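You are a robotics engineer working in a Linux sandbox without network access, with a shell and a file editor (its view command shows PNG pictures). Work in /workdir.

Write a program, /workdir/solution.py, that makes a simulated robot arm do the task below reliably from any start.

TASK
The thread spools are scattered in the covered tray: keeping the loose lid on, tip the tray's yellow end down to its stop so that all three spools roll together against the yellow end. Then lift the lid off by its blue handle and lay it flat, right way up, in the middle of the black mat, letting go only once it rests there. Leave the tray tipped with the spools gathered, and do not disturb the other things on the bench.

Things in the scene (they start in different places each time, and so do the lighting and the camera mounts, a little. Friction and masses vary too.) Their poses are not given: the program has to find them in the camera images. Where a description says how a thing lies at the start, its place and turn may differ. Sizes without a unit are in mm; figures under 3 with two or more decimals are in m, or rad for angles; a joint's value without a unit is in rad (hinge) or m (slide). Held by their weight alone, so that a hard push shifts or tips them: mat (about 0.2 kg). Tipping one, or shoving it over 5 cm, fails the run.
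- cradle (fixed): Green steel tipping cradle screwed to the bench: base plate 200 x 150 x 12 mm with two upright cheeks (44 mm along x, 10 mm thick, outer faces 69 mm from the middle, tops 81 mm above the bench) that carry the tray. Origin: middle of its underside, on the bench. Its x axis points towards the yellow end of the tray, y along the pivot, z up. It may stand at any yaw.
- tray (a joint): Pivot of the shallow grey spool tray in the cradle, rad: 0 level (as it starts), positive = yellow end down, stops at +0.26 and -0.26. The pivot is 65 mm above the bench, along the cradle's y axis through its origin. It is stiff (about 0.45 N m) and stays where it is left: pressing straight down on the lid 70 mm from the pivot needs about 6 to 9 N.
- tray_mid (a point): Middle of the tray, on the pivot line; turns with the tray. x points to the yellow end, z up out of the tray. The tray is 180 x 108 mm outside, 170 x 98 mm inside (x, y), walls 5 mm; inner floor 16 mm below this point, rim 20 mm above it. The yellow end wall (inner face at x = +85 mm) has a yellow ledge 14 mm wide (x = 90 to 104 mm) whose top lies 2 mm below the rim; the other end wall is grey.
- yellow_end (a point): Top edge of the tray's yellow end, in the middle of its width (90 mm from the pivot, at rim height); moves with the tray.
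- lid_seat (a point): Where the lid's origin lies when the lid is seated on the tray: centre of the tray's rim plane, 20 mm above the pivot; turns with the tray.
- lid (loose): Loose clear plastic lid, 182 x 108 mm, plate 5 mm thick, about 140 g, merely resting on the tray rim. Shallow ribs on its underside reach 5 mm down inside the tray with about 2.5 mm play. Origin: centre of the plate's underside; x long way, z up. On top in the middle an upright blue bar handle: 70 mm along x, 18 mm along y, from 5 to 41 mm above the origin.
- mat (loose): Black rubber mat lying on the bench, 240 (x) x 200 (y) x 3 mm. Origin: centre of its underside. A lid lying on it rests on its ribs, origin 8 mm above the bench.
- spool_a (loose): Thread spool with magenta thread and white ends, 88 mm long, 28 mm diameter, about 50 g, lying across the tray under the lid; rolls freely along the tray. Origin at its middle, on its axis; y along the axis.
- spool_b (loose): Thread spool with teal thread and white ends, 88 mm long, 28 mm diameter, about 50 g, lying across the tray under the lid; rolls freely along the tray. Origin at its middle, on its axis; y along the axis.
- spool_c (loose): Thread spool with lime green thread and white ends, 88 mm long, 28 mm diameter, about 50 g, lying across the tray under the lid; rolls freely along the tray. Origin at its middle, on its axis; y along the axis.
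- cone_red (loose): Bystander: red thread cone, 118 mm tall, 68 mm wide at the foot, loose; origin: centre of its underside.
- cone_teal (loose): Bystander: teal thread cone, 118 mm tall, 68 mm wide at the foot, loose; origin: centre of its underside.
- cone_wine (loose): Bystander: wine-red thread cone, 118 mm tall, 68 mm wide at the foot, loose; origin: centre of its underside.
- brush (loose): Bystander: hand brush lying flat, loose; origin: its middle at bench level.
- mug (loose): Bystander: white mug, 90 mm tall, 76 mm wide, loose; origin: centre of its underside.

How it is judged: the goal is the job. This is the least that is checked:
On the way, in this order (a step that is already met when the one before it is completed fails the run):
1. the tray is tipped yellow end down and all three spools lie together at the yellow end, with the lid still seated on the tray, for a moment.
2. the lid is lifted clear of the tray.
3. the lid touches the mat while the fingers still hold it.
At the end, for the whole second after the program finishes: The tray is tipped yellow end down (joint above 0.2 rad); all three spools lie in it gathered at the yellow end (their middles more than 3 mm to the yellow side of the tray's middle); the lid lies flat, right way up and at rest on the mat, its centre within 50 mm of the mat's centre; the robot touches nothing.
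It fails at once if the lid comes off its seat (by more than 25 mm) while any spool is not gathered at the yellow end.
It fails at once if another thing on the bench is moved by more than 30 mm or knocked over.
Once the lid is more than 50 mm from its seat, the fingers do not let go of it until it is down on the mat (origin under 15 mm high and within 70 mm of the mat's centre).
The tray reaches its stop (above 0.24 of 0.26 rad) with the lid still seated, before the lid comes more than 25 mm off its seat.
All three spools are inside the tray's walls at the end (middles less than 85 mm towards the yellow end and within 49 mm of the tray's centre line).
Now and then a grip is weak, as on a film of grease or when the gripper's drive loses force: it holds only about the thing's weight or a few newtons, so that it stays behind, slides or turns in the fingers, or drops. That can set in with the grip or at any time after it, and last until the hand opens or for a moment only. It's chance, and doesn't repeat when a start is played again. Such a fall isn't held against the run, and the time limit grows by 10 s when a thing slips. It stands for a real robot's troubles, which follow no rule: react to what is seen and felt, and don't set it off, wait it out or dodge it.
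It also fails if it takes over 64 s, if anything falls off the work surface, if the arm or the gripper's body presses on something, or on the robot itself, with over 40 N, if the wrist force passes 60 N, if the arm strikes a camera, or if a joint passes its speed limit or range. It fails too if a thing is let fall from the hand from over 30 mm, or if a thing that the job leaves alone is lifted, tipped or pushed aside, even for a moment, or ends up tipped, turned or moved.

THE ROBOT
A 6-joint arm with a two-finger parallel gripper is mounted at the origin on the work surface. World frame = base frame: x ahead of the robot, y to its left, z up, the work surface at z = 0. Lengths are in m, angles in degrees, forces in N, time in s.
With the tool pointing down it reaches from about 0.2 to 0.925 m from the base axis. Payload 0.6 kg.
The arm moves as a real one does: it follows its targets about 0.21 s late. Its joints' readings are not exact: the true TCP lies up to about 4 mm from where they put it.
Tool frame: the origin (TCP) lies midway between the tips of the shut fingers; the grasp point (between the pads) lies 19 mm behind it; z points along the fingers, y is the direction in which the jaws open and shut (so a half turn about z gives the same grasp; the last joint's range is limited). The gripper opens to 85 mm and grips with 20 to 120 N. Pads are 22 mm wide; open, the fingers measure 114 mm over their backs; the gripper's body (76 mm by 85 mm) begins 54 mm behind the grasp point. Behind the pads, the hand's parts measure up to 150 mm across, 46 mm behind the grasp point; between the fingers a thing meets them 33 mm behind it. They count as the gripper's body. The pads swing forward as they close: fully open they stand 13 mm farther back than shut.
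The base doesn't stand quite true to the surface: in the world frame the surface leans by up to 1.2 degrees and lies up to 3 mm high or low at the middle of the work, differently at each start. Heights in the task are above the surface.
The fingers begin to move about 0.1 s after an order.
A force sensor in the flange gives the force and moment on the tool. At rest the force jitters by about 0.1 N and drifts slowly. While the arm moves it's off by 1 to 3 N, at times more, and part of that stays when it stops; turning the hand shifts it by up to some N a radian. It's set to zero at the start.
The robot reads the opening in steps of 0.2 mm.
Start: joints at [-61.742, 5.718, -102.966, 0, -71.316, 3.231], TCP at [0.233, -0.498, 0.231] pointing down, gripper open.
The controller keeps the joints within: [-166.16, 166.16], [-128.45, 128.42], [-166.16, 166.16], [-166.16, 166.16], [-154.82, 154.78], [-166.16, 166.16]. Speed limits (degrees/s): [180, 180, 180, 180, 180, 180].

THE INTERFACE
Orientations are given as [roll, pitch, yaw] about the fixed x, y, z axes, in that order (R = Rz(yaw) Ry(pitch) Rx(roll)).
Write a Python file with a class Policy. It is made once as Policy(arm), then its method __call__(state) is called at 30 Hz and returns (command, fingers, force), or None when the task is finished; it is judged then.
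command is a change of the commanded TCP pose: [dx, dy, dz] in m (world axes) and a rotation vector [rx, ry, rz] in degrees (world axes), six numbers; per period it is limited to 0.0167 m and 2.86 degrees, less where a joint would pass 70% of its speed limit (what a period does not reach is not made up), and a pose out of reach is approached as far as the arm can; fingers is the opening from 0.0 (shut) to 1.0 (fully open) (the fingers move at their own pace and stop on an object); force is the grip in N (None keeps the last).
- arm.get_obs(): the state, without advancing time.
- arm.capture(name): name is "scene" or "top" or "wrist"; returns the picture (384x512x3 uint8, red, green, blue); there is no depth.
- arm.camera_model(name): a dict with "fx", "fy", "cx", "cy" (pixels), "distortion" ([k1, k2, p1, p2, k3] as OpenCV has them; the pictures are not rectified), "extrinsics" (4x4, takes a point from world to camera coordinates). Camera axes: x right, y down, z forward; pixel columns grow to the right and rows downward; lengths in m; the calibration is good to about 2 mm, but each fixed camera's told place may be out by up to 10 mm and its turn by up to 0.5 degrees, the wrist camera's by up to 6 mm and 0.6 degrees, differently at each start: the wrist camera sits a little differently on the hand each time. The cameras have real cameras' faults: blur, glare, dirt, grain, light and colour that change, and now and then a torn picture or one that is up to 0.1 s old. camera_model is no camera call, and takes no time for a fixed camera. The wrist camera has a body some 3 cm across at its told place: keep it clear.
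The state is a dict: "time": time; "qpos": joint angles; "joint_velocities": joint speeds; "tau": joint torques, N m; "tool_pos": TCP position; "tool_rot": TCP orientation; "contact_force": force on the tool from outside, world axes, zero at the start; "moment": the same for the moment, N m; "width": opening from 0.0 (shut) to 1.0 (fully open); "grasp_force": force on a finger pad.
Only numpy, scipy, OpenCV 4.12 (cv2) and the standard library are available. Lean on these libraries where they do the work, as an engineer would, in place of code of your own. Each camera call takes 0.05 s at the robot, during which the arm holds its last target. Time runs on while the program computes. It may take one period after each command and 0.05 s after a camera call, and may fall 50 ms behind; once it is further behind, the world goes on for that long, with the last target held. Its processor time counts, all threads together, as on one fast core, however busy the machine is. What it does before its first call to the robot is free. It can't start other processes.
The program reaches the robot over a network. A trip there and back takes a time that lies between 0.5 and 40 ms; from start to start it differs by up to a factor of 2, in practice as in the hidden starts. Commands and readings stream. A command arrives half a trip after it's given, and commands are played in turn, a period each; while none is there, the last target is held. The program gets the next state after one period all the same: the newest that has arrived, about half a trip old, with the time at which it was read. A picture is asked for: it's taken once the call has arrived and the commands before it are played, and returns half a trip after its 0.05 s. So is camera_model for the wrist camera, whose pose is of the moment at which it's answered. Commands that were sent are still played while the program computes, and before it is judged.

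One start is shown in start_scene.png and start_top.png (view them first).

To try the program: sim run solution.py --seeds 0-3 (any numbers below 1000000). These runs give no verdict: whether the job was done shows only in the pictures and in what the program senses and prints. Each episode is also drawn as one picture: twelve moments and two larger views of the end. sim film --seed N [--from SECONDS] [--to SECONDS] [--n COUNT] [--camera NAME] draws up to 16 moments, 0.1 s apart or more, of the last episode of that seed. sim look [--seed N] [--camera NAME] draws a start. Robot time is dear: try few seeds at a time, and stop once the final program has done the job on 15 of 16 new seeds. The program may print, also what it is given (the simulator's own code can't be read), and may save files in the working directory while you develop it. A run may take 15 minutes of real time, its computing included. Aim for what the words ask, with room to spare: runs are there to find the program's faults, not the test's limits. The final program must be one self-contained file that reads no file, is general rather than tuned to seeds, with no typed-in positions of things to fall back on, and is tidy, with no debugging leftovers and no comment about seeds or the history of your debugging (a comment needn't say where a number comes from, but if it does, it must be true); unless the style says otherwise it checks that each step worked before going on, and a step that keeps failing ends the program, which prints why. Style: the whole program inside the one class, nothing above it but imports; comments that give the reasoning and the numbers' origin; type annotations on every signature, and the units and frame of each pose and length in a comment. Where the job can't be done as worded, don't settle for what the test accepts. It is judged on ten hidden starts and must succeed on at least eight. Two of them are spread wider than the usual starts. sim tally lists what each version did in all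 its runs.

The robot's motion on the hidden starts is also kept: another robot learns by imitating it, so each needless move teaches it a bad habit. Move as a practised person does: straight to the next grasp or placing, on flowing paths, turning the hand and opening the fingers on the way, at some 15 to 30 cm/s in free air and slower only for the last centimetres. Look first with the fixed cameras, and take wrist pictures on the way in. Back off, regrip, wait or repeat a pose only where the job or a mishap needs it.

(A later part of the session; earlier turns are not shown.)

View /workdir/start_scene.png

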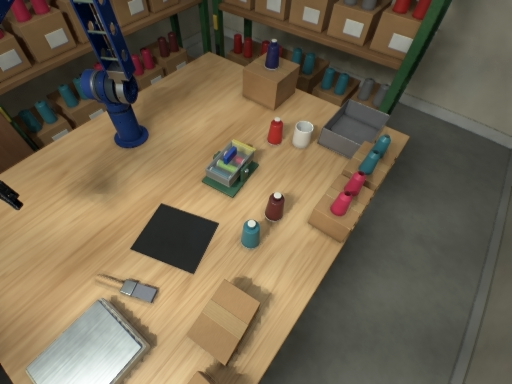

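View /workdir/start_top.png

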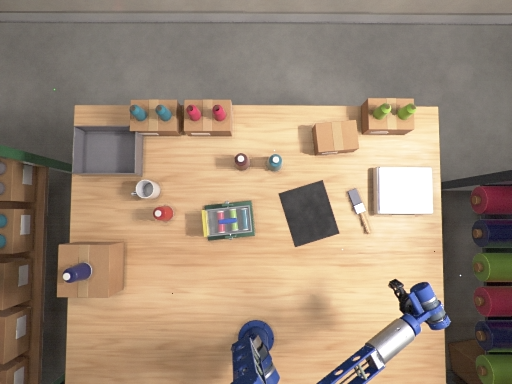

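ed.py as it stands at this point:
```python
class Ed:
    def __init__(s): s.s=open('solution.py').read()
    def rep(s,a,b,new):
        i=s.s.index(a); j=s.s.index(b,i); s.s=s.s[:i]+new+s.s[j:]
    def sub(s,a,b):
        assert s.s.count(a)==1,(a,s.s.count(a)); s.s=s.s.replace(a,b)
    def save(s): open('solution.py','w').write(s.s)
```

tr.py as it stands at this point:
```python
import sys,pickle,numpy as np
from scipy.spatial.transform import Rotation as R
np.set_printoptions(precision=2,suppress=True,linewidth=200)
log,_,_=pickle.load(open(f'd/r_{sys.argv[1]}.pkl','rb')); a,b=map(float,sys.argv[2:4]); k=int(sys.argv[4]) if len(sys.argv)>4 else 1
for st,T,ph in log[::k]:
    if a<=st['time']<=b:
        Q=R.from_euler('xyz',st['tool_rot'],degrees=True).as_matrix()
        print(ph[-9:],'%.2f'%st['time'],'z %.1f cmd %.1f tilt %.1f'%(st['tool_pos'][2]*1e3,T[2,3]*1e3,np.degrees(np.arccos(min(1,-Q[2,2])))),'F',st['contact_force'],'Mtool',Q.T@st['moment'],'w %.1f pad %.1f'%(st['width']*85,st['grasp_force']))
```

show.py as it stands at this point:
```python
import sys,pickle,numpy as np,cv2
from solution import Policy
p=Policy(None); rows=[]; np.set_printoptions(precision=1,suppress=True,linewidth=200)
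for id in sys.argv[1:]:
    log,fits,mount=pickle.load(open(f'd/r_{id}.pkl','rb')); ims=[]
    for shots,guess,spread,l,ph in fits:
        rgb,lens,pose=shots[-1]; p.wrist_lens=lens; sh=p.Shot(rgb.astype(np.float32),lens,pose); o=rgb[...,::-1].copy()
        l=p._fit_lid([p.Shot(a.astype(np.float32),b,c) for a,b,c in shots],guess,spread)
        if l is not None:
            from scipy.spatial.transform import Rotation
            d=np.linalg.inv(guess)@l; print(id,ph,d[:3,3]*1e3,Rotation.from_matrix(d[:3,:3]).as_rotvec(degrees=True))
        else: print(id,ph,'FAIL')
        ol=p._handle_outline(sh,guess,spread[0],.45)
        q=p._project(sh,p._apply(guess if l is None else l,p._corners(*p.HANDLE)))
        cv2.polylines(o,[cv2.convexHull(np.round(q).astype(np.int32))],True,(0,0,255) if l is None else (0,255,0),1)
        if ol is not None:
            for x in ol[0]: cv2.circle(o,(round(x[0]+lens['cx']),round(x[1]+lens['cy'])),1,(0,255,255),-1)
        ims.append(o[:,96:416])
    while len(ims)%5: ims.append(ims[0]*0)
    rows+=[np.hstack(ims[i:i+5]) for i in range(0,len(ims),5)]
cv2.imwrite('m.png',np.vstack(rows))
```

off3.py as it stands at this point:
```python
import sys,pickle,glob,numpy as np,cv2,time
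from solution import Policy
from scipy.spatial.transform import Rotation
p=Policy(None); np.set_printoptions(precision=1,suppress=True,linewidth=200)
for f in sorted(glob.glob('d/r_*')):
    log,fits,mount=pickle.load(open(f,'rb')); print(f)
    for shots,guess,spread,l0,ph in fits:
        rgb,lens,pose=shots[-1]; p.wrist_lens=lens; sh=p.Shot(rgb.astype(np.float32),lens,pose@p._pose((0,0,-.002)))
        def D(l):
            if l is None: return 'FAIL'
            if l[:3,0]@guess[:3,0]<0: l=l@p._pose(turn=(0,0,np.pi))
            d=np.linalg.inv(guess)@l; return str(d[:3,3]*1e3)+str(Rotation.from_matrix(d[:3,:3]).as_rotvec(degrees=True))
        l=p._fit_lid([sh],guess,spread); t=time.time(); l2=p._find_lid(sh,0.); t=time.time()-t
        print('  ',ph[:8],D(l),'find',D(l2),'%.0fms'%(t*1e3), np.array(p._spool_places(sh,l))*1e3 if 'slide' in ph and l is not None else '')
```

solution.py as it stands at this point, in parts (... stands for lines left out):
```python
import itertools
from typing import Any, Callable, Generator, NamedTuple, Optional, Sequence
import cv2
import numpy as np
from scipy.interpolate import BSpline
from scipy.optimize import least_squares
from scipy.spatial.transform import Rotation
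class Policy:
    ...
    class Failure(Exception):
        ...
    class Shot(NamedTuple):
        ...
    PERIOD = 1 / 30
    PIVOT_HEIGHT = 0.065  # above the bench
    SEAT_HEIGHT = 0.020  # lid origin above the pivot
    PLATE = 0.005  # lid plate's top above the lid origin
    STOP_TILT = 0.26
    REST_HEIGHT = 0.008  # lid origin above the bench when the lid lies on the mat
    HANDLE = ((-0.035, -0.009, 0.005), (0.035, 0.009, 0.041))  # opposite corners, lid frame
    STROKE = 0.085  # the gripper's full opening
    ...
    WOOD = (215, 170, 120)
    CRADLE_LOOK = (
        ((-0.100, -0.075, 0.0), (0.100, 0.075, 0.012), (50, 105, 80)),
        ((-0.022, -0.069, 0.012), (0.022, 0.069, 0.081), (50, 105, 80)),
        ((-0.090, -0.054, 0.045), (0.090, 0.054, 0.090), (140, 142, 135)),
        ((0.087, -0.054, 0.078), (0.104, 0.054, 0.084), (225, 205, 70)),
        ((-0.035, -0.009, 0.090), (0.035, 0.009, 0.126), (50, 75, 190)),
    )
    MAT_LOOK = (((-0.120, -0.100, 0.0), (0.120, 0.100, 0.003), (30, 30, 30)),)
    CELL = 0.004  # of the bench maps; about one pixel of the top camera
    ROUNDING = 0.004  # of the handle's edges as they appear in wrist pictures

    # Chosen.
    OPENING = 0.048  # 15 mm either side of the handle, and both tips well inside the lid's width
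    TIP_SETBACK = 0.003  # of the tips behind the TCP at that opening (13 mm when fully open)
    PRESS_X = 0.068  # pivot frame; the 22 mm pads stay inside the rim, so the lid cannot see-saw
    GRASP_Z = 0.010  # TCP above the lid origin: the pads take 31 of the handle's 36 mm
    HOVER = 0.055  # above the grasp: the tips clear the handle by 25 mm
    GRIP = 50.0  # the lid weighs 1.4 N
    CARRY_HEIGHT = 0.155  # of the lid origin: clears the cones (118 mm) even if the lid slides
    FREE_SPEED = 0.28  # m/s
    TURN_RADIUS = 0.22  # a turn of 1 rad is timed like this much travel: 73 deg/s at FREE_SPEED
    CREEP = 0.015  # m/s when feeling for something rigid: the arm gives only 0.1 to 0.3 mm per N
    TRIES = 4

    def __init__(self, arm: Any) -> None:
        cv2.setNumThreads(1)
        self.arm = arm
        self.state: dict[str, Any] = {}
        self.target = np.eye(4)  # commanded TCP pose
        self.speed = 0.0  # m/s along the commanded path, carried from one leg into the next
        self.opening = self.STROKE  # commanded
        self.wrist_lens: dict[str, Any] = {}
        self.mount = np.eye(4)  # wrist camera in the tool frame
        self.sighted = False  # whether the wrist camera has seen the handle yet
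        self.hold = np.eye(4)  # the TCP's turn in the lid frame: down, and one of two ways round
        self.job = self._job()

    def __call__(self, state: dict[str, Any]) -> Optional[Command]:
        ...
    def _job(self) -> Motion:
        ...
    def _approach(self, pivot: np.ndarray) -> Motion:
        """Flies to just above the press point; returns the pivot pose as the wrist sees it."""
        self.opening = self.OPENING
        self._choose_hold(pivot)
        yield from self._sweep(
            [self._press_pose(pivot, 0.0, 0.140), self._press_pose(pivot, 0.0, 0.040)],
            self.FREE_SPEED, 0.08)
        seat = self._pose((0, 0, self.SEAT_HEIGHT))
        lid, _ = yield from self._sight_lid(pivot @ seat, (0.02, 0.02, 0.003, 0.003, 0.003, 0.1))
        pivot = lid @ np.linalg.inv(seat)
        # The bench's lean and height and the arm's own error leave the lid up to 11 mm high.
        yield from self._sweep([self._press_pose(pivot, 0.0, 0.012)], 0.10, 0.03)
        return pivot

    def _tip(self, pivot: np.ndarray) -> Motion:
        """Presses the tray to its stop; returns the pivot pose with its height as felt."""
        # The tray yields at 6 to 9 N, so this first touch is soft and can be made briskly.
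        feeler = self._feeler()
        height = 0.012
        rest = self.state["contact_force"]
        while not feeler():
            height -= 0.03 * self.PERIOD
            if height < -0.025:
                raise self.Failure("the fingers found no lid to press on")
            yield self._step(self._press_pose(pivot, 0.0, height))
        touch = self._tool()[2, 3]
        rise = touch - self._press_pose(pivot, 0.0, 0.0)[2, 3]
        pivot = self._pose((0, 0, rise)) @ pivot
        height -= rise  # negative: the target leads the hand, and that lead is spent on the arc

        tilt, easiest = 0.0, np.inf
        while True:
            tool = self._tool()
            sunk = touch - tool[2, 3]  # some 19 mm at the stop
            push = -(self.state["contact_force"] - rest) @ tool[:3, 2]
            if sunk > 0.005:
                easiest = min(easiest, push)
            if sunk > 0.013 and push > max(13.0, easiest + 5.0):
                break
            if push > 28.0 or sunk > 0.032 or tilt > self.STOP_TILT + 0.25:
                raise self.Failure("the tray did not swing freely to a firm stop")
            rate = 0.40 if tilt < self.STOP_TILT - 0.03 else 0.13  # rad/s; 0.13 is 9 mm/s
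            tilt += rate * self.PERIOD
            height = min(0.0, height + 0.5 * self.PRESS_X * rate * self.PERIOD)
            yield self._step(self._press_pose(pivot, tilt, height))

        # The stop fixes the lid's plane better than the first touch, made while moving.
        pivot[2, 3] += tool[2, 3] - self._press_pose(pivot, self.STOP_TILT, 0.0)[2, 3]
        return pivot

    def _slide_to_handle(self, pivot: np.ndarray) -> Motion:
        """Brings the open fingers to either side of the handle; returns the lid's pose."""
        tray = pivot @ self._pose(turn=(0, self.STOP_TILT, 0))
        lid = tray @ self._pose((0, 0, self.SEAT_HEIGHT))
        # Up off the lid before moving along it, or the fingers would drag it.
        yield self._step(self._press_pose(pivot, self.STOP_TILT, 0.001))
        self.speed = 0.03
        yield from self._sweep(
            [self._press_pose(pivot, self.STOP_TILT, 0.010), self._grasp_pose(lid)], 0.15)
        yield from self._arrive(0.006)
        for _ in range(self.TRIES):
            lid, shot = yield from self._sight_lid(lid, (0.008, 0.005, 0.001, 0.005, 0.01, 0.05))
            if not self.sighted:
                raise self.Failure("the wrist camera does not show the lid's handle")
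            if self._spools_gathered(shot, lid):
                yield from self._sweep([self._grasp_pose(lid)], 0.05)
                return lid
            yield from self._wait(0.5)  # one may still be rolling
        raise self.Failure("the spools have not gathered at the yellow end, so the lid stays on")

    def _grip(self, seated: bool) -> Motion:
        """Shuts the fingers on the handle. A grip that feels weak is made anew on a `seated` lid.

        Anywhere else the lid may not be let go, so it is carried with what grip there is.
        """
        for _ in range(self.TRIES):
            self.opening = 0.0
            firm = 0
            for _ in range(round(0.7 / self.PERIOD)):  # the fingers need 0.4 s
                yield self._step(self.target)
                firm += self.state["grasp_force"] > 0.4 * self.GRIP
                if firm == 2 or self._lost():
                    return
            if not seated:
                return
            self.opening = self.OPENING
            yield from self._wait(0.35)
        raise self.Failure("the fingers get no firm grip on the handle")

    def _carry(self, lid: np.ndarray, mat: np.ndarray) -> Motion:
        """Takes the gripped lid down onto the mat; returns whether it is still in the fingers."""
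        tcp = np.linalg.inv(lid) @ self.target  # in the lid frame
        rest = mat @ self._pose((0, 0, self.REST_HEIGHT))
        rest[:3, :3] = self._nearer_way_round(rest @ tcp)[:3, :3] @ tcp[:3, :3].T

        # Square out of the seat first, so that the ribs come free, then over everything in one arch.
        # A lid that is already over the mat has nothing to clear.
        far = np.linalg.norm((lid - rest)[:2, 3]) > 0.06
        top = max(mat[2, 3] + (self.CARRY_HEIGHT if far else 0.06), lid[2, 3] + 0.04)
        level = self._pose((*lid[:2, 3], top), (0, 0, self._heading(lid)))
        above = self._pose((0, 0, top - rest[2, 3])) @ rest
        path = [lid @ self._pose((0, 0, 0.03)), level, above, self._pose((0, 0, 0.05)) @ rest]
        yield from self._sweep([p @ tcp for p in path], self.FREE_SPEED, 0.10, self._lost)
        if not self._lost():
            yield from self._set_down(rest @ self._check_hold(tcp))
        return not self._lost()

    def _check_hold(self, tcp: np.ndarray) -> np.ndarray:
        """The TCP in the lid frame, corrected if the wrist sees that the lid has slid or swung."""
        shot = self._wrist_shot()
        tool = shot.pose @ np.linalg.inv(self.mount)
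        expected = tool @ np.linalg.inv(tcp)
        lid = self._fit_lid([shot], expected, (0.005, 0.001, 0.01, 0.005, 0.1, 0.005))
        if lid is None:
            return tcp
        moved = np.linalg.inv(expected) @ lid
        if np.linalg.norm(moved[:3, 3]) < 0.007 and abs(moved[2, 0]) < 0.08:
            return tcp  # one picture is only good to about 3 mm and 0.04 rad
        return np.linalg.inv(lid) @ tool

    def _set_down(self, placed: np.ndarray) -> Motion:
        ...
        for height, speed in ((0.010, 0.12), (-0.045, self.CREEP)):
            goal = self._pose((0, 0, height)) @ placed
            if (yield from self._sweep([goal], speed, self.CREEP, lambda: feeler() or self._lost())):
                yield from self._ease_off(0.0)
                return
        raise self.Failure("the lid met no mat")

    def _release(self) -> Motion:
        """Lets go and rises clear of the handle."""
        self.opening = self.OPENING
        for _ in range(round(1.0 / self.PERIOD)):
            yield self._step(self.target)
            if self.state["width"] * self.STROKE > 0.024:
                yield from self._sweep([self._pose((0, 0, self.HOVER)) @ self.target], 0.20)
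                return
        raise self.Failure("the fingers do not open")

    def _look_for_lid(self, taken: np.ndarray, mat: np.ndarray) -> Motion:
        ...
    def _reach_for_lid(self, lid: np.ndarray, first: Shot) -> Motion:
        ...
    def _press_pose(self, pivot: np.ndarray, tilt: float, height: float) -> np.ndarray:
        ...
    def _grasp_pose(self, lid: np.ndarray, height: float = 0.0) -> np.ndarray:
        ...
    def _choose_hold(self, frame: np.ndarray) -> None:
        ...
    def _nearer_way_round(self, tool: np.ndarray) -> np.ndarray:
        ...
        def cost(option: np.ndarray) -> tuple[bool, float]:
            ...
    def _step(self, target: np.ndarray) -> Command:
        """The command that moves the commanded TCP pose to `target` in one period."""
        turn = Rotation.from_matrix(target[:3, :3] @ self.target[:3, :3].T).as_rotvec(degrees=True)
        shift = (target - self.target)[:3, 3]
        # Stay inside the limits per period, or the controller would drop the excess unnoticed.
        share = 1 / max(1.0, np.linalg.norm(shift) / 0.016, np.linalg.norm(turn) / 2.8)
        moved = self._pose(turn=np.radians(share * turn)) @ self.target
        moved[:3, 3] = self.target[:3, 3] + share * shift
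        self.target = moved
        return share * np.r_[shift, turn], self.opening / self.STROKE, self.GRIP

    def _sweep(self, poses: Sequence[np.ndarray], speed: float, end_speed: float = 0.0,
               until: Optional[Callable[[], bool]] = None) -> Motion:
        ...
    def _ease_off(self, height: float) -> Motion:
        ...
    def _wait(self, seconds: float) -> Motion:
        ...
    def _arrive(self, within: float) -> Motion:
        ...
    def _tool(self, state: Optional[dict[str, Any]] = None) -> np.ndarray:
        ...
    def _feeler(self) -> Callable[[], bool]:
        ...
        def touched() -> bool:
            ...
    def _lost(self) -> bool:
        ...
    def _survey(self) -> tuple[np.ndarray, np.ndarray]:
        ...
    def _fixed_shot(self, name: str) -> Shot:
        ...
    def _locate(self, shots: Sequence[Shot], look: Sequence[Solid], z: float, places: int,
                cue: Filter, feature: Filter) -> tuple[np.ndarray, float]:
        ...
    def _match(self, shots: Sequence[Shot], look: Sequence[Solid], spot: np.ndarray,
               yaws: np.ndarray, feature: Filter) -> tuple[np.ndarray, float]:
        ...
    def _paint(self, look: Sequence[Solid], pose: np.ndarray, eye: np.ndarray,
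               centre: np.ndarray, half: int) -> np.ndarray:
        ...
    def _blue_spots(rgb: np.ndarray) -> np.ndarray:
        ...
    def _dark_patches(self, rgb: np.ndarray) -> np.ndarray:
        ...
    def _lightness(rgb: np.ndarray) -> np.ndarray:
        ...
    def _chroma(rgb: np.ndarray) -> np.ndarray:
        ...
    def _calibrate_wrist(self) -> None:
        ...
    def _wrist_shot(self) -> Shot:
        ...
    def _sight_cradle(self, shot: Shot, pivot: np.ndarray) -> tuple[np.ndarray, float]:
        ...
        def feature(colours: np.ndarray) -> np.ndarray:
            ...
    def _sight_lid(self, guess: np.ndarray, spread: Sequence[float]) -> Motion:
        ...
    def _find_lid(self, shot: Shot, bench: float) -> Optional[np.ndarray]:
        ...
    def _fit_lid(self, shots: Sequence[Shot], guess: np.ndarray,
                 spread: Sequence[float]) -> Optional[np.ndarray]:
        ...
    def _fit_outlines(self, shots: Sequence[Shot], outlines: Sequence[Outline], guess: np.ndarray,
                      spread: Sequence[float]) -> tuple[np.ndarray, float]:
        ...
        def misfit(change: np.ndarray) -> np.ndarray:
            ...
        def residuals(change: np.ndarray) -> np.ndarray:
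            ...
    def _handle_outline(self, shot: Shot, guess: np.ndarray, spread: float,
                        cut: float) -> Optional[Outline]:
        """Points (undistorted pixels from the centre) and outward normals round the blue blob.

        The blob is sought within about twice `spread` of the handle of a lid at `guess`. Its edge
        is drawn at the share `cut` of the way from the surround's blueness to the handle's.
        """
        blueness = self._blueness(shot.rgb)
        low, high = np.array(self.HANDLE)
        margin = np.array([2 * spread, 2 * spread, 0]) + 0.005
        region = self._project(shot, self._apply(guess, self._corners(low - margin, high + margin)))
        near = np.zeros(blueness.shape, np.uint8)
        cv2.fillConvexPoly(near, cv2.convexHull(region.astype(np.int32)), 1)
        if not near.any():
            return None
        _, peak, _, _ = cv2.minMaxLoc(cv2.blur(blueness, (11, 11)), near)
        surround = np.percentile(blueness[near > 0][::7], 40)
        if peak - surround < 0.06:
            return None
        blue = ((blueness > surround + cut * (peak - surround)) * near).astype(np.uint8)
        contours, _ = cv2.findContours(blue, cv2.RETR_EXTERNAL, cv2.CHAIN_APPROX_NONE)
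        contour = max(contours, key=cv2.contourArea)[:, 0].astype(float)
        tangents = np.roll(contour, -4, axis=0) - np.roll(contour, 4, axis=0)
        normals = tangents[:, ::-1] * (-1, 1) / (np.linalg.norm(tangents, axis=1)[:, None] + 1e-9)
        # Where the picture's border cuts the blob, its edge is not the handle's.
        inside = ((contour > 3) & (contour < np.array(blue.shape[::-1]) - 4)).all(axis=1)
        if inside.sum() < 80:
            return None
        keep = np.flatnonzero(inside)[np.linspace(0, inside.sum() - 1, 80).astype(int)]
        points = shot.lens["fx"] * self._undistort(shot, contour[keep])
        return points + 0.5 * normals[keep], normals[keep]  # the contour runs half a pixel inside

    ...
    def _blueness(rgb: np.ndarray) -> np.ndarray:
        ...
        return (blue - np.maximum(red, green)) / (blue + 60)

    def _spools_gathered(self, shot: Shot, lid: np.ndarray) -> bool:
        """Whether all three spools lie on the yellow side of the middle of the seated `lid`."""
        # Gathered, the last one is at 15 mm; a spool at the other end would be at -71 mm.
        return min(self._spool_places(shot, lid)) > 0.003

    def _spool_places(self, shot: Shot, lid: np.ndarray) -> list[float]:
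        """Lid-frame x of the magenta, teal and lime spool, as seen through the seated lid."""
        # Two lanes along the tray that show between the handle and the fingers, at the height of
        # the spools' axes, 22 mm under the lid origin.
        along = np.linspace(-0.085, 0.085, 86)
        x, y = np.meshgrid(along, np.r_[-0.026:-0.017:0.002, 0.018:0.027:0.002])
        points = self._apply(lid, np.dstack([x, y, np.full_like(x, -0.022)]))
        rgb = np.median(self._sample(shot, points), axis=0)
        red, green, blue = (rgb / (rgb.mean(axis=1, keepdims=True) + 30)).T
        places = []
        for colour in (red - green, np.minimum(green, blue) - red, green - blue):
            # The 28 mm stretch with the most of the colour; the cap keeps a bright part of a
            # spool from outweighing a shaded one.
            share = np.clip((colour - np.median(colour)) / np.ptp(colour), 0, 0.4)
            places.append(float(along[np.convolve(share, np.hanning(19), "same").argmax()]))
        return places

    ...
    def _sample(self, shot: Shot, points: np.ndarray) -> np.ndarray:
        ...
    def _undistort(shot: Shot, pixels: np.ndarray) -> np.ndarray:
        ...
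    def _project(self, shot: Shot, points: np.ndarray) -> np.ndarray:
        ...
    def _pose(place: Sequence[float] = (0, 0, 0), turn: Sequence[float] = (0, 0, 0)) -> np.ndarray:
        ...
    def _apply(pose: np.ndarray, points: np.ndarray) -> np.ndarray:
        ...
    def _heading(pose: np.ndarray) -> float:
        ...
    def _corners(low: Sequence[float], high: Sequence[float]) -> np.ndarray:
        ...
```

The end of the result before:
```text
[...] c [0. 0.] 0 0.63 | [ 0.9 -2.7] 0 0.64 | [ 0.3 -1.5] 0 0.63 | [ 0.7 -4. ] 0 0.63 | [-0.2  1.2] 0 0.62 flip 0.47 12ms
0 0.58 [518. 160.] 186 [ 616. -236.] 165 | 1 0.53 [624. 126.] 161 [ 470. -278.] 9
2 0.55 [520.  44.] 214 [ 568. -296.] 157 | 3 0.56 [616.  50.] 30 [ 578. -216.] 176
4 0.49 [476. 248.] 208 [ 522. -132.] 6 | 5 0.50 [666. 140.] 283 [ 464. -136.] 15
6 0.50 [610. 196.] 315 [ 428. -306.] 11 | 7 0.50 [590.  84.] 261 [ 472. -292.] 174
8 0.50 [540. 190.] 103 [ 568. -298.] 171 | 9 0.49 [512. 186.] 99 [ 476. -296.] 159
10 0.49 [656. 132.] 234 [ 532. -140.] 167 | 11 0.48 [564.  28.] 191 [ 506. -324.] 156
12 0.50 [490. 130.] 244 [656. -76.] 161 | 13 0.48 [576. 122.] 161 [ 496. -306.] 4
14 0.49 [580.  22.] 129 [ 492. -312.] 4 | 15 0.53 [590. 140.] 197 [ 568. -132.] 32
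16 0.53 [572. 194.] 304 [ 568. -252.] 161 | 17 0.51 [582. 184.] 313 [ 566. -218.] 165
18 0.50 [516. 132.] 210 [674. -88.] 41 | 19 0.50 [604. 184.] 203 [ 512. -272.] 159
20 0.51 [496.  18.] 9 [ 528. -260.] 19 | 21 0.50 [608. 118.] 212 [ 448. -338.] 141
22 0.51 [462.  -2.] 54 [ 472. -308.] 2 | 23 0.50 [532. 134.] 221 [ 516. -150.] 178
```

```bash
cd /workdir; python3 - <<'E'
from ed import Ed
e=Ed(); rep,sub=e.rep,e.sub
rep("        seat = self._pose((0, 0, self.SEAT_HEIGHT))\n        lid, _","        # The bench's lean and height",'''        seen, match = self._sight_cradle(self._wrist_shot(), pivot)
        if match > 0.5:  # sound pictures score over 0.6; the press forgives 15 mm if this one fails
            pivot, self.sighted = seen, True
''')
sub("whether the wrist camera has seen the handle yet","whether the wrist camera has confirmed where the tray is")
sub("PRESS_X = 0.068  # pivot frame; the 22 mm pads stay inside the rim, so the lid cannot see-saw","PRESS_X = 0.073  # pivot frame; the 22 mm pads stay inside the rim, so the lid cannot see-saw")
sub("# rad/s; 0.13 is 9 mm/s","# rad/s; 0.13 is about 10 mm/s")
sub("# some 19 mm at the stop","# some 20 mm at the stop")
sub("sunk > 0.032","sunk > 0.035")
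sub("(0.008, 0.005, 0.001, 0.005, 0.01, 0.05)","(0.005, 0.005, 0.001, 0.005, 0.01, 0.05)")
sub("    GRIP = 50.0  # the lid weighs 1.4 N\n","    GRIP = 50.0  # the lid weighs 1.4 N\n    LIGHT_GRIP = 20.0  # the gripper's least\n")
sub("        self.wrist_lens: dict","        self.force = self.GRIP  # commanded\n        self.wrist_lens: dict")
sub("self.opening / self.STROKE, self.GRIP","self.opening / self.STROKE, self.force")
sub("            self.opening = 0.0\n","            self.opening, self.force = 0.0, self.GRIP\n")
sub("self._set_down(rest @ self._check_hold(tcp))","self._set_down(rest @ tcp, self._sag(tcp))")
rep("    def _check_hold","    def _release",'''    def _sag(self, tcp: np.ndarray) -> float:
        """How much lower the lid hangs than when gripped with the TCP at `tcp` (lid frame)."""
        shot = self._wrist_shot()
        gripped = shot.pose @ np.linalg.inv(tcp @ self.mount)
        lid = self._fit_lid([shot], gripped, (0.005, 0.001, 0.01, 0.005, 0.06, 0.005))
        if lid is None:
            return 0.02  # unknown, so feel for the mat early
        # A swing lowers one end, 91 mm out. A lid that has not moved reads up to some 5 mm.
        return max(0.0, (gripped - lid)[2, 3] + 0.091 * abs(lid[2, 0]) - 0.005)

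    def _set_down(self, placed: np.ndarray, sag: float) -> Motion:
        """Lowers the lid until it lies flat on the mat; the TCP should then be at `placed`."""
        # The bench's lean leaves the mat up to 10 mm higher or lower than the cradle suggests.
        near, limit = (self._pose((0, 0, z)) @ placed for z in (0.010 + sag, -0.035))
        feeler = self._feeler()

        def touched() -> bool:
            return feeler() or self._lost()

        # In a light grip, a lid that lands on one end turns flat between the pads.
        self.force = self.LIGHT_GRIP
        if (yield from self._sweep([near], 0.12, self.CREEP, touched)):
            yield from self._ease_off(0.0)
        else:
            yield from self._sweep([limit], self.CREEP, self.CREEP, touched)
        # The first touch is 3.5 N. Turning the lid takes up to about 8 N, so at 11 N it is flat.
        flat = self.state["contact_force"][2] + 7.5
        if not (yield from self._sweep([limit], self.CREEP, self.CREEP,
                                       lambda: self.state["contact_force"][2] > flat or self._lost())):
            raise self.Failure("the lid met no mat")
        yield from self._ease_off(0.0)

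''')
# outline: palm mask, and bottom edges count for less
sub("""        # Where the picture's border cuts the blob, its edge is not the handle's.
        inside = ((contour > 3) & (contour < np.array(blue.shape[::-1]) - 4)).all(axis=1)
""","""        # Where the picture's border or the palm cuts the blob, its edge is not the handle's. In
        # pictures the palm's edge lines up with a point 62 mm behind the TCP.
        palm_row = self._project(shot._replace(pose=self.mount), np.array([0, 0, -0.062]))[1] - 4
        far_corner = np.array([blue.shape[1], min(blue.shape[0], palm_row)]) - 4
        inside = ((contour > 3) & (contour < far_corner)).all(axis=1)
""")
rep("        \"\"\"Whether all three spools lie on","    def _spool_places",'''        """Whether all three spools lie together at the yellow end under the seated `lid`."""
        # Gathered, they lie at 15, 43 and 71 mm. An error in `lid` shifts all three alike.
        places = self._spool_places(shot, lid)
        return min(places) > 0.0 and max(places) - min(places) < 0.068

''')
e.save()
w=open('wrap.txt').read()
w+='''    def _sight_cradle(s,shot,pv):
        r=super()._sight_cradle(shot,pv); d=np.linalg.inv(pv)@r[0]; print('    cradle',d[:2,3]*1e3,'%.1f %.2f'%(np.degrees(s._heading(d)),r[1])); s.fits.append(([(shot.rgb.astype(np.uint8),shot.lens,shot.pose)],r[0]@s._pose((0,0,.02)),(.005,)*6,None,s.ph)); return r
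    def _sag(s,t):
        r=super()._sag(t); print('    sag %.1f'%(r*1e3)); return r
'''
open('wrap.txt','w').write(w)
E
sed -i 's/p.wrist_lens=lens;/p.wrist_lens=lens; p.mount=mount;/' show.py off3.py; sed -i 's/,pose@p._pose((0,0,-.002)))/,pose)/' off3.py; python3 off3.py | grep -v approac
cat > tilt.txt <<'E'
_B2 = Policy
class Policy(_B2):
    def _set_down(s, placed, sag):
        return (yield from super()._set_down(placed@s._pose(turn=(0,0.2,0)), sag+0.012))
E
cat solution.py wrap.txt tilt.txt > devtilt.py; mkdir -p old; mv d/r_* old/; sim run devtilt.py --seeds 8-9
```

```text
d/r_476_248.pkl
   _slide_t [ 2.4  1.1 -0.6][-0.   0.  -0.6] find [ 6.5  2.5 -6.6][ 2.8 -6.6 -0.3] 15ms [49. 15. 73.]
   _look_fo [-0.  -0.  -0.4][-0.1  0.  -0.2] find [  8.4  -3.9 -14.9][ 0.8 -3.   0.9] 11ms 
   _reach_f [ 3.8  0.9 -8.2][2.1 0.6 0.6] find [ 6.5  0.9 -8. ][ 2.1 -8.3  0.8] 13ms 
   _carry [-1.4 -0.2 -1.9][-0.   3.3  0. ] find [-4.  -1.2 -2.5][-1.6 10.2 -0.1] 12ms 
   _look_fo FAIL find [162.3 353.1 -33.3][ 10.  -18.6 -21. ] 13ms 
   _look_fo [ -2.2  -2.6 -17.7][-5.8 -1.1  0.9] find [ -2.2  -2.6 -17.7][-5.8 -1.1  0.9] 11ms 
d/r_590_84.pkl
   _slide_t [-1.   1.5 -0.8][ 0.1 -0.1  0.8] find [5.8 3.7 0.2][  3.6 -14.3  -0. ] 15ms [17. 73. 47.]
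   _look_fo FAIL find [273.7 -37.   -3.3][-11.2  -6.9  56.5] 14ms 
   _look_fo [-1.1  0.2  1.8][-0.  -7.1 -0.7] find [-1.1  0.2  1.8][-0.  -7.1 -0.7] 15ms 
   _reach_f [ 0.8  0.  -7.4][2.  2.3 0.8] find [-3.  -0.1 -3.9][ 1.6 10.5  0.4] 12ms 
   _carry [-1.  -0.  -4.8][-0.   4.1  0.1] find [-2.1 -0.2 -3.8][-0.8  6.1  0.5] 14ms 
   _look_fo FAIL find [-44.4 117.4  -0.7][ 3.1  5.  35. ] 13ms 
   _look_fo [  3.4   0.8 -15.2][ 1.6 -0.2  0.5] find [  3.4   0.8 -15.2][ 1.6 -0.2  0.5] 13ms 
d/r_610_196.pkl
   _slide_t [19.3  0.2 -1. ][ 0.  -0.   1.3] find [25.   1.3 -0.8][  1.8 -15.9   0.8] 12ms [45. 75. 15.]
   _look_fo FAIL find [  76.9 -153.6  -70.6][ 0.7 -9.5 10.9] 12ms 
   _look_fo [  4.7  -0.6 -18.5][-3.1 -2.7 -0.2] find [  5.2  -0.5 -17.6][-2.9 -5.  -0.1] 12ms 
   _reach_f [ 4.5 -0.7 -2.1][3.9 0.1 1.7] find [ 3.5 -0.6 -1.8][4.1 3.  1.5] 9ms 
   _carry [ 0.   0.2 -1.5][-0.  -1.4 -0.1] find [ 0.1 -0.3 -1.6][-0.7 -1.8 -0.9] 10ms 
   _look_fo FAIL find [-69.7 354.6  21. ][ 7.5  4.9 45.1] 10ms 
   _look_fo [ -4.6  -1.3 -14.1][-2.5  2.2  0.4] find [ -4.6  -1.3 -14.1][-2.5  2.2  0.4] 10ms 
d/r_666_140.pkl
   _slide_t [-15.5   4.9   0.4][-0.1 -0.   0.2] find FAIL 26ms [21. 51. 75.]
   _look_fo FAIL find [174.2 -40.1 -21.7][  5.8  -5.9 -11.3] 10ms 
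   _look_fo [7.3 2.  4.2][-3.5 -9.1 -1.9] find [7.3 2.  4.2][-3.5 -9.1 -1.9] 10ms 
   _reach_f [ 2.4  0.4 14.8][-3.9 -2.7 -0.3] find [-3.9  4.1 20.5][ 1.9 11.7  1.3] 10ms 
   _carry [-0.2  0.2 -0.1][-0.   1.1 -0.1] find [-1.5 -0.3  0.1][-0.7  4.4 -0.6] 9ms 
   _look_fo FAIL find [-112.5  203.7   25.9][ -5.6  15.8 -76.4] 9ms 
   _look_fo [ 0.4 -0.6 -6.9][-1.3 -2.1 -0.1] find [ 0.4 -0.6 -6.9][-1.3 -2.1 -0.1] 10ms 
seed 8: ran (14.09 s, 0.44 s of it while the program computed)
  peaks (forces smoothed over 0.04 s; joint_speed as a share of its limit): {'wrist_N': 15.33, 'joint_speed': 0.39}
  printed:
    id 540_190 yaw 103 mat [ 568. -298.]
    0.00 _approach z 230.3 w 84.9 pad 0.0
        cradle [12.6  1.2] -1.5 0.73
    4.49 _tip z 117.1 w 47.9 pad 0.0
    6.33 _slide_to_handle z 69.3 w 48.1 pad 6.3
        fit [ 2.4 -1.5 -0.6] [-0.1  0.   1.3] 10ms
        spools True [15. 75. 45.]
    7.42 _grip z 96.5 w 47.9 pad 0.0
    7.82 _carry z 95.9 w 17.2 pad 51.6
        fit [ 1.9  0.4 -2.3] [-0.   0.9  0.1] 10ms
        sag 0.0
    10.25 _carry/_set_down z 109.3 w 17.2 pad 51.4
    11.78 _release z 34.7 w 17.2 pad 52.7
    12.55 _look_for_lid z 73.7 w 47.9 pad 0.0
        fit FAILED
        fit [-2.1  2.  -0.6] [ 2.5 -1.6  0.5] 8ms
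    Done: the tray is tipped and the lid lies on the mat.
    12.68  z 86.2 w 47.9 pad 0.0
seed 9: ran (14.87 s, 0.34 s of it while the program computed)
  peaks (forces smoothed over 0.04 s; joint_speed as a share of its limit): {'wrist_N': 16.65, 'joint_speed': 0.37}
  printed:
    id 512_186 yaw 99 mat [ 476. -296.]
    0.00 _approach z 230.7 w 84.9 pad 0.0
        cradle [-7.9  1.3] -0.0 0.66
    4.30 _tip z 118.2 w 47.9 pad 0.0
    6.13 _slide_to_handle z 69.1 w 48.1 pad 7.0
        fit [ 5.7 -3.5 -0.3] [-0.1  0.   0.5] 18ms
        spools True [73. 45. 13.]
    7.22 _grip z 95.8 w 47.9 pad 0.0
    7.62 _carry z 94.9 w 17.2 pad 51.7
        fit [  4.3  -0.7 -12.2] [ 0.   3.4 -0.1] 6ms
        sag 13.0
    10.06 _carry/_set_down z 106.2 w 17.2 pad 51.4
    12.57 _release z 33.2 w 17.2 pad 53.5
    13.34 _look_for_lid z 73.0 w 47.9 pad 0.0
        fit FAILED
        fit [-1.8  0.4  1.1] [ 0.2 -3.4  0.1] 16ms
    Done: the tray is tipped and the lid lies on the mat.
    13.47  z 84.9 w 47.9 pad 0.0
seed 8 drawn, picture: /workdir/pics/film_38_8.png
seed 9 drawn, picture: /workdir/pics/film_38_9.png
2 run
```

```bash
cd /workdir; python3 tr.py 540_190 11.2 12.2; python3 tr.py 512_186 7.2 10.2 3;  python3 show.py 540_190 512_186 >/dev/null
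```

View /workdir/m.png

```text
_set_down 11.22 z 41.2 cmd 34.8 tilt 11.5 F [ 6.93  0.11 -0.53] Mtool [-0.01 -0.17  0.08] w 17.2 pad 51.5
_set_down 11.25 z 40.8 cmd 34.3 tilt 11.6 F [ 7.2  -0.   -0.07] Mtool [-0.   -0.16  0.09] w 17.2 pad 51.5
_set_down 11.28 z 40.2 cmd 33.8 tilt 11.6 F [7.45 0.23 0.38] Mtool [-0.01 -0.16  0.08] w 17.2 pad 51.5
_set_down 11.32 z 39.6 cmd 33.3 tilt 11.6 F [ 7.21 -0.33  0.16] Mtool [ 0.   -0.16  0.09] w 17.2 pad 51.5
_set_down 11.35 z 38.9 cmd 32.8 tilt 11.6 F [ 7.3  -0.71 -0.33] Mtool [ 0.   -0.17  0.09] w 17.2 pad 51.5
_set_down 11.38 z 38.3 cmd 32.3 tilt 11.6 F [ 7.43 -1.03 -0.27] Mtool [-0.01 -0.17  0.09] w 17.2 pad 51.5
_set_down 11.42 z 37.6 cmd 31.8 tilt 11.6 F [ 7.19 -0.18 -0.42] Mtool [-0.   -0.17  0.09] w 17.2 pad 51.5
_set_down 11.45 z 37.0 cmd 31.3 tilt 11.6 F [7.44 0.18 0.64] Mtool [ 0.01 -0.06  0.08] w 17.2 pad 51.5
_set_down 11.48 z 36.7 cmd 30.8 tilt 11.6 F [ 7.65 -0.    4.06] Mtool [ 0.08 -0.28  0.12] w 17.2 pad 51.9
_set_down 11.52 z 36.4 cmd 30.3 tilt 11.6 F [7.54 0.54 6.58] Mtool [ 0.15 -0.44  0.13] w 17.2 pad 52.3
_set_down 11.55 z 36.2 cmd 29.8 tilt 11.7 F [7.23 0.81 8.62] Mtool [ 0.19 -0.55  0.14] w 17.2 pad 52.5
_set_down 11.58 z 36.0 cmd 29.3 tilt 11.7 F [ 6.58  1.43 10.57] Mtool [ 0.29 -0.54  0.13] w 17.2 pad 52.7
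_set_down 11.62 z 35.9 cmd 28.8 tilt 11.7 F [ 7.44 -0.24  9.23] Mtool [-0.01 -0.55  0.01] w 17.2 pad 52.5
_set_down 11.65 z 35.6 cmd 35.6 tilt 11.7 F [ 6.73  0.62 11.6 ] Mtool [ 0.14 -0.85  0.05] w 17.2 pad 52.8
_set_down 11.68 z 35.3 cmd 35.6 tilt 11.7 F [ 6.93  0.03 11.24] Mtool [ 0.09 -0.71  0.03] w 17.2 pad 52.7
_set_down 11.72 z 35.0 cmd 35.6 tilt 11.8 F [ 7.59  0.22 10.65] Mtool [ 0.11 -0.51  0.02] w 17.2 pad 52.7
_set_down 11.75 z 34.7 cmd 35.6 tilt 11.8 F [ 8.8  -0.06 10.25] Mtool [ 0.1  -0.33  0.03] w 17.2 pad 52.6
_release 11.78 z 34.7 cmd 35.6 tilt 11.8 F [ 7.35  0.28 10.9 ] Mtool [ 0.13 -0.6   0.03] w 17.2 pad 52.7
_release 11.82 z 34.8 cmd 35.6 tilt 11.8 F [ 7.61 -0.6   9.35] Mtool [ 0.03 -0.44 -0.  ] w 17.2 pad 52.6
_release 11.85 z 35.0 cmd 35.6 tilt 11.8 F [ 7.88 -0.87  6.66] Mtool [-0.08 -0.26 -0.03] w 17.2 pad 52.1
_release 11.88 z 35.2 cmd 35.6 tilt 11.8 F [ 8.1  -1.29  4.17] Mtool [-0.14 -0.08 -0.04] w 17.2 pad 51.8
_release 11.92 z 35.5 cmd 35.6 tilt 11.7 F [ 8.2  -1.47  1.73] Mtool [-0.16  0.02 -0.01] w 17.2 pad 51.5
_release 11.95 z 35.4 cmd 35.6 tilt 11.7 F [ 7.42 -0.65  0.83] Mtool [-0.   -0.13  0.08] w 19.6 pad 0.0
_release 11.98 z 35.3 cmd 36.4 tilt 11.6 F [ 7.62 -0.23  1.18] Mtool [-0.   -0.13  0.09] w 24.3 pad 0.0
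_release 12.02 z 35.2 cmd 37.9 tilt 11.5 F [ 7.38 -0.76  0.84] Mtool [-0.01 -0.13  0.07] w 29.3 pad 0.0
_release 12.05 z 35.2 cmd 40.3 tilt 11.5 F [ 7.24 -0.77  0.45] Mtool [ 0.   -0.12  0.08] w 34.2 pad 0.0
_release 12.08 z 35.3 cmd 43.4 tilt 11.5 F [ 7.32 -0.52  0.54] Mtool [ 0.   -0.13  0.08] w 39.2 pad 0.0
_release 12.12 z 35.5 cmd 47.3 tilt 11.5 F [ 7.05 -0.27  0.93] Mtool [-0.01 -0.12  0.08] w 44.1 pad 0.0
_release 12.15 z 35.8 cmd 51.9 tilt 11.5 F [ 6.71 -0.51  0.71] Mtool [-0.   -0.12  0.08] w 47.4 pad 0.0
_release 12.18 z 36.2 cmd 57.4 tilt 11.5 F [ 7.09 -0.48  0.47] Mtool [-0.01 -0.12  0.08] w 47.9 pad 0.0
_grip 7.29 z 95.7 cmd 93.8 tilt 15.0 F [-0.56 -1.35  0.12] Mtool [-0.01 -0.16 -0.  ] w 47.9 pad 0.0
_grip 7.39 z 95.2 cmd 93.8 tilt 15.0 F [-1.08 -1.34  0.79] Mtool [ 0.01 -0.19  0.  ] w 44.6 pad 0.0
_grip 7.49 z 94.7 cmd 93.8 tilt 15.0 F [-1.09 -1.32  0.19] Mtool [ 0.02 -0.2  -0.  ] w 29.7 pad 0.0
_grip 7.59 z 94.8 cmd 93.8 tilt 15.0 F [ 0.13 -0.48  3.69] Mtool [-0.1  -0.04 -0.09] w 17.2 pad 52.0
_carry 7.69 z 94.9 cmd 98.3 tilt 15.0 F [-0.99 -2.15  2.92] Mtool [-0.24  0.01 -0.08] w 17.2 pad 51.9
_carry 7.79 z 94.9 cmd 109.8 tilt 15.0 F [-0.7 -2.7  1.2] Mtool [-0.1   0.08 -0.08] w 17.2 pad 51.7
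_carry 7.89 z 96.5 cmd 128.4 tilt 15.0 F [-0.69 -1.48 -2.64] Mtool [ 0.02 -0.08 -0.02] w 17.2 pad 51.5
_carry 7.99 z 104.2 cmd 150.0 tilt 14.5 F [-0.73 -0.3  -1.93] Mtool [-0.   -0.26  0.  ] w 17.2 pad 51.4
_carry 8.09 z 118.8 cmd 157.2 tilt 12.5 F [-1.02  0.08 -1.53] Mtool [ 0.01 -0.28  0.  ] w 17.2 pad 51.4
_carry 8.19 z 136.4 cmd 160.6 tilt 8.7 F [ 0.5  -1.63 -2.15] Mtool [-0.   -0.24  0.  ] w 17.2 pad 51.4
_carry 8.29 z 150.5 cmd 162.7 tilt 5.6 F [-0.49 -1.32  0.75] Mtool [ 0.03 -0.11  0.  ] w 17.2 pad 51.4
_carry 8.39 z 158.1 cmd 164.2 tilt 3.6 F [-0.8  -0.76 -2.53] Mtool [ 0.01 -0.06  0.  ] w 17.2 pad 51.4
_carry 8.49 z 162.1 cmd 165.2 tilt 2.4 F [-0.91 -0.41 -0.28] Mtool [ 0.   -0.04  0.  ] w 17.2 pad 51.4
_carry 8.59 z 164.5 cmd 165.9 tilt 1.6 F [-1.78  0.59 -0.8 ] Mtool [ 0.01 -0.02 -0.  ] w 17.2 pad 51.4
_carry 8.69 z 166.1 cmd 166.3 tilt 1.2 F [-0.51  1.65 -1.95] Mtool [-0.   -0.01  0.  ] w 17.2 pad 51.4
_carry 8.79 z 167.1 cmd 166.5 tilt 0.9 F [-0.52  1.34 -0.77] Mtool [-0.   -0.   -0.01] w 17.2 pad 51.4
_carry 8.89 z 167.7 cmd 166.6 tilt 0.7 F [ 2.76  1.83 -1.02] Mtool [-0.01 -0.    0.01] w 17.2 pad 51.4
_carry 8.99 z 168.1 cmd 166.1 tilt 0.6 F [ 0.75  1.54 -2.26] Mtool [-0.01  0.   -0.  ] w 17.2 pad 51.4
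_carry 9.09 z 168.3 cmd 164.9 tilt 0.5 F [-1.98  0.12 -2.5 ] Mtool [ 0.    0.01 -0.01] w 17.2 pad 51.4
_carry 9.19 z 168.0 cmd 162.8 tilt 0.5 F [-0.18  2.24 -1.94] Mtool [-0.02 -0.   -0.  ] w 17.2 pad 51.4
_carry 9.29 z 167.4 cmd 159.5 tilt 0.5 F [ 0.54  1.24 -1.76] Mtool [-0.02 -0.   -0.  ] w 17.2 pad 51.4
_carry 9.39 z 165.9 cmd 154.6 tilt 0.5 F [-0.1   2.5  -1.75] Mtool [-0.01  0.    0.  ] w 17.2 pad 51.4
_carry 9.49 z 163.3 cmd 147.7 tilt 0.5 F [-0.75  1.57 -1.96] Mtool [-0.01  0.01  0.01] w 17.2 pad 51.4
_carry 9.59 z 159.3 cmd 137.7 tilt 0.4 F [-1.85  1.86 -1.7 ] Mtool [-0.02  0.01  0.01] w 17.2 pad 51.4
_carry 9.69 z 153.6 cmd 123.2 tilt 0.4 F [ 0.22  1.63 -2.24] Mtool [-0.02 -0.    0.01] w 17.2 pad 51.4
_carry 9.79 z 145.3 cmd 104.8 tilt 0.4 F [-0.1  1.9  0.1] Mtool [-0.02 -0.    0.01] w 17.2 pad 51.4
_carry 9.89 z 133.4 cmd 86.6 tilt 0.4 F [0.32 1.76 0.18] Mtool [-0.05  0.02  0.01] w 17.2 pad 51.5
_carry 9.99 z 117.7 cmd 72.1 tilt 0.3 F [-0.33  2.54 -1.53] Mtool [-0.08  0.04  0.01] w 17.2 pad 51.5
_set_down 10.18 z 87.7 cmd 66.8 tilt 0.2 F [-0.53  3.01 -1.52] Mtool [-0.06  0.03  0.02] w 17.2 pad 51.4
```

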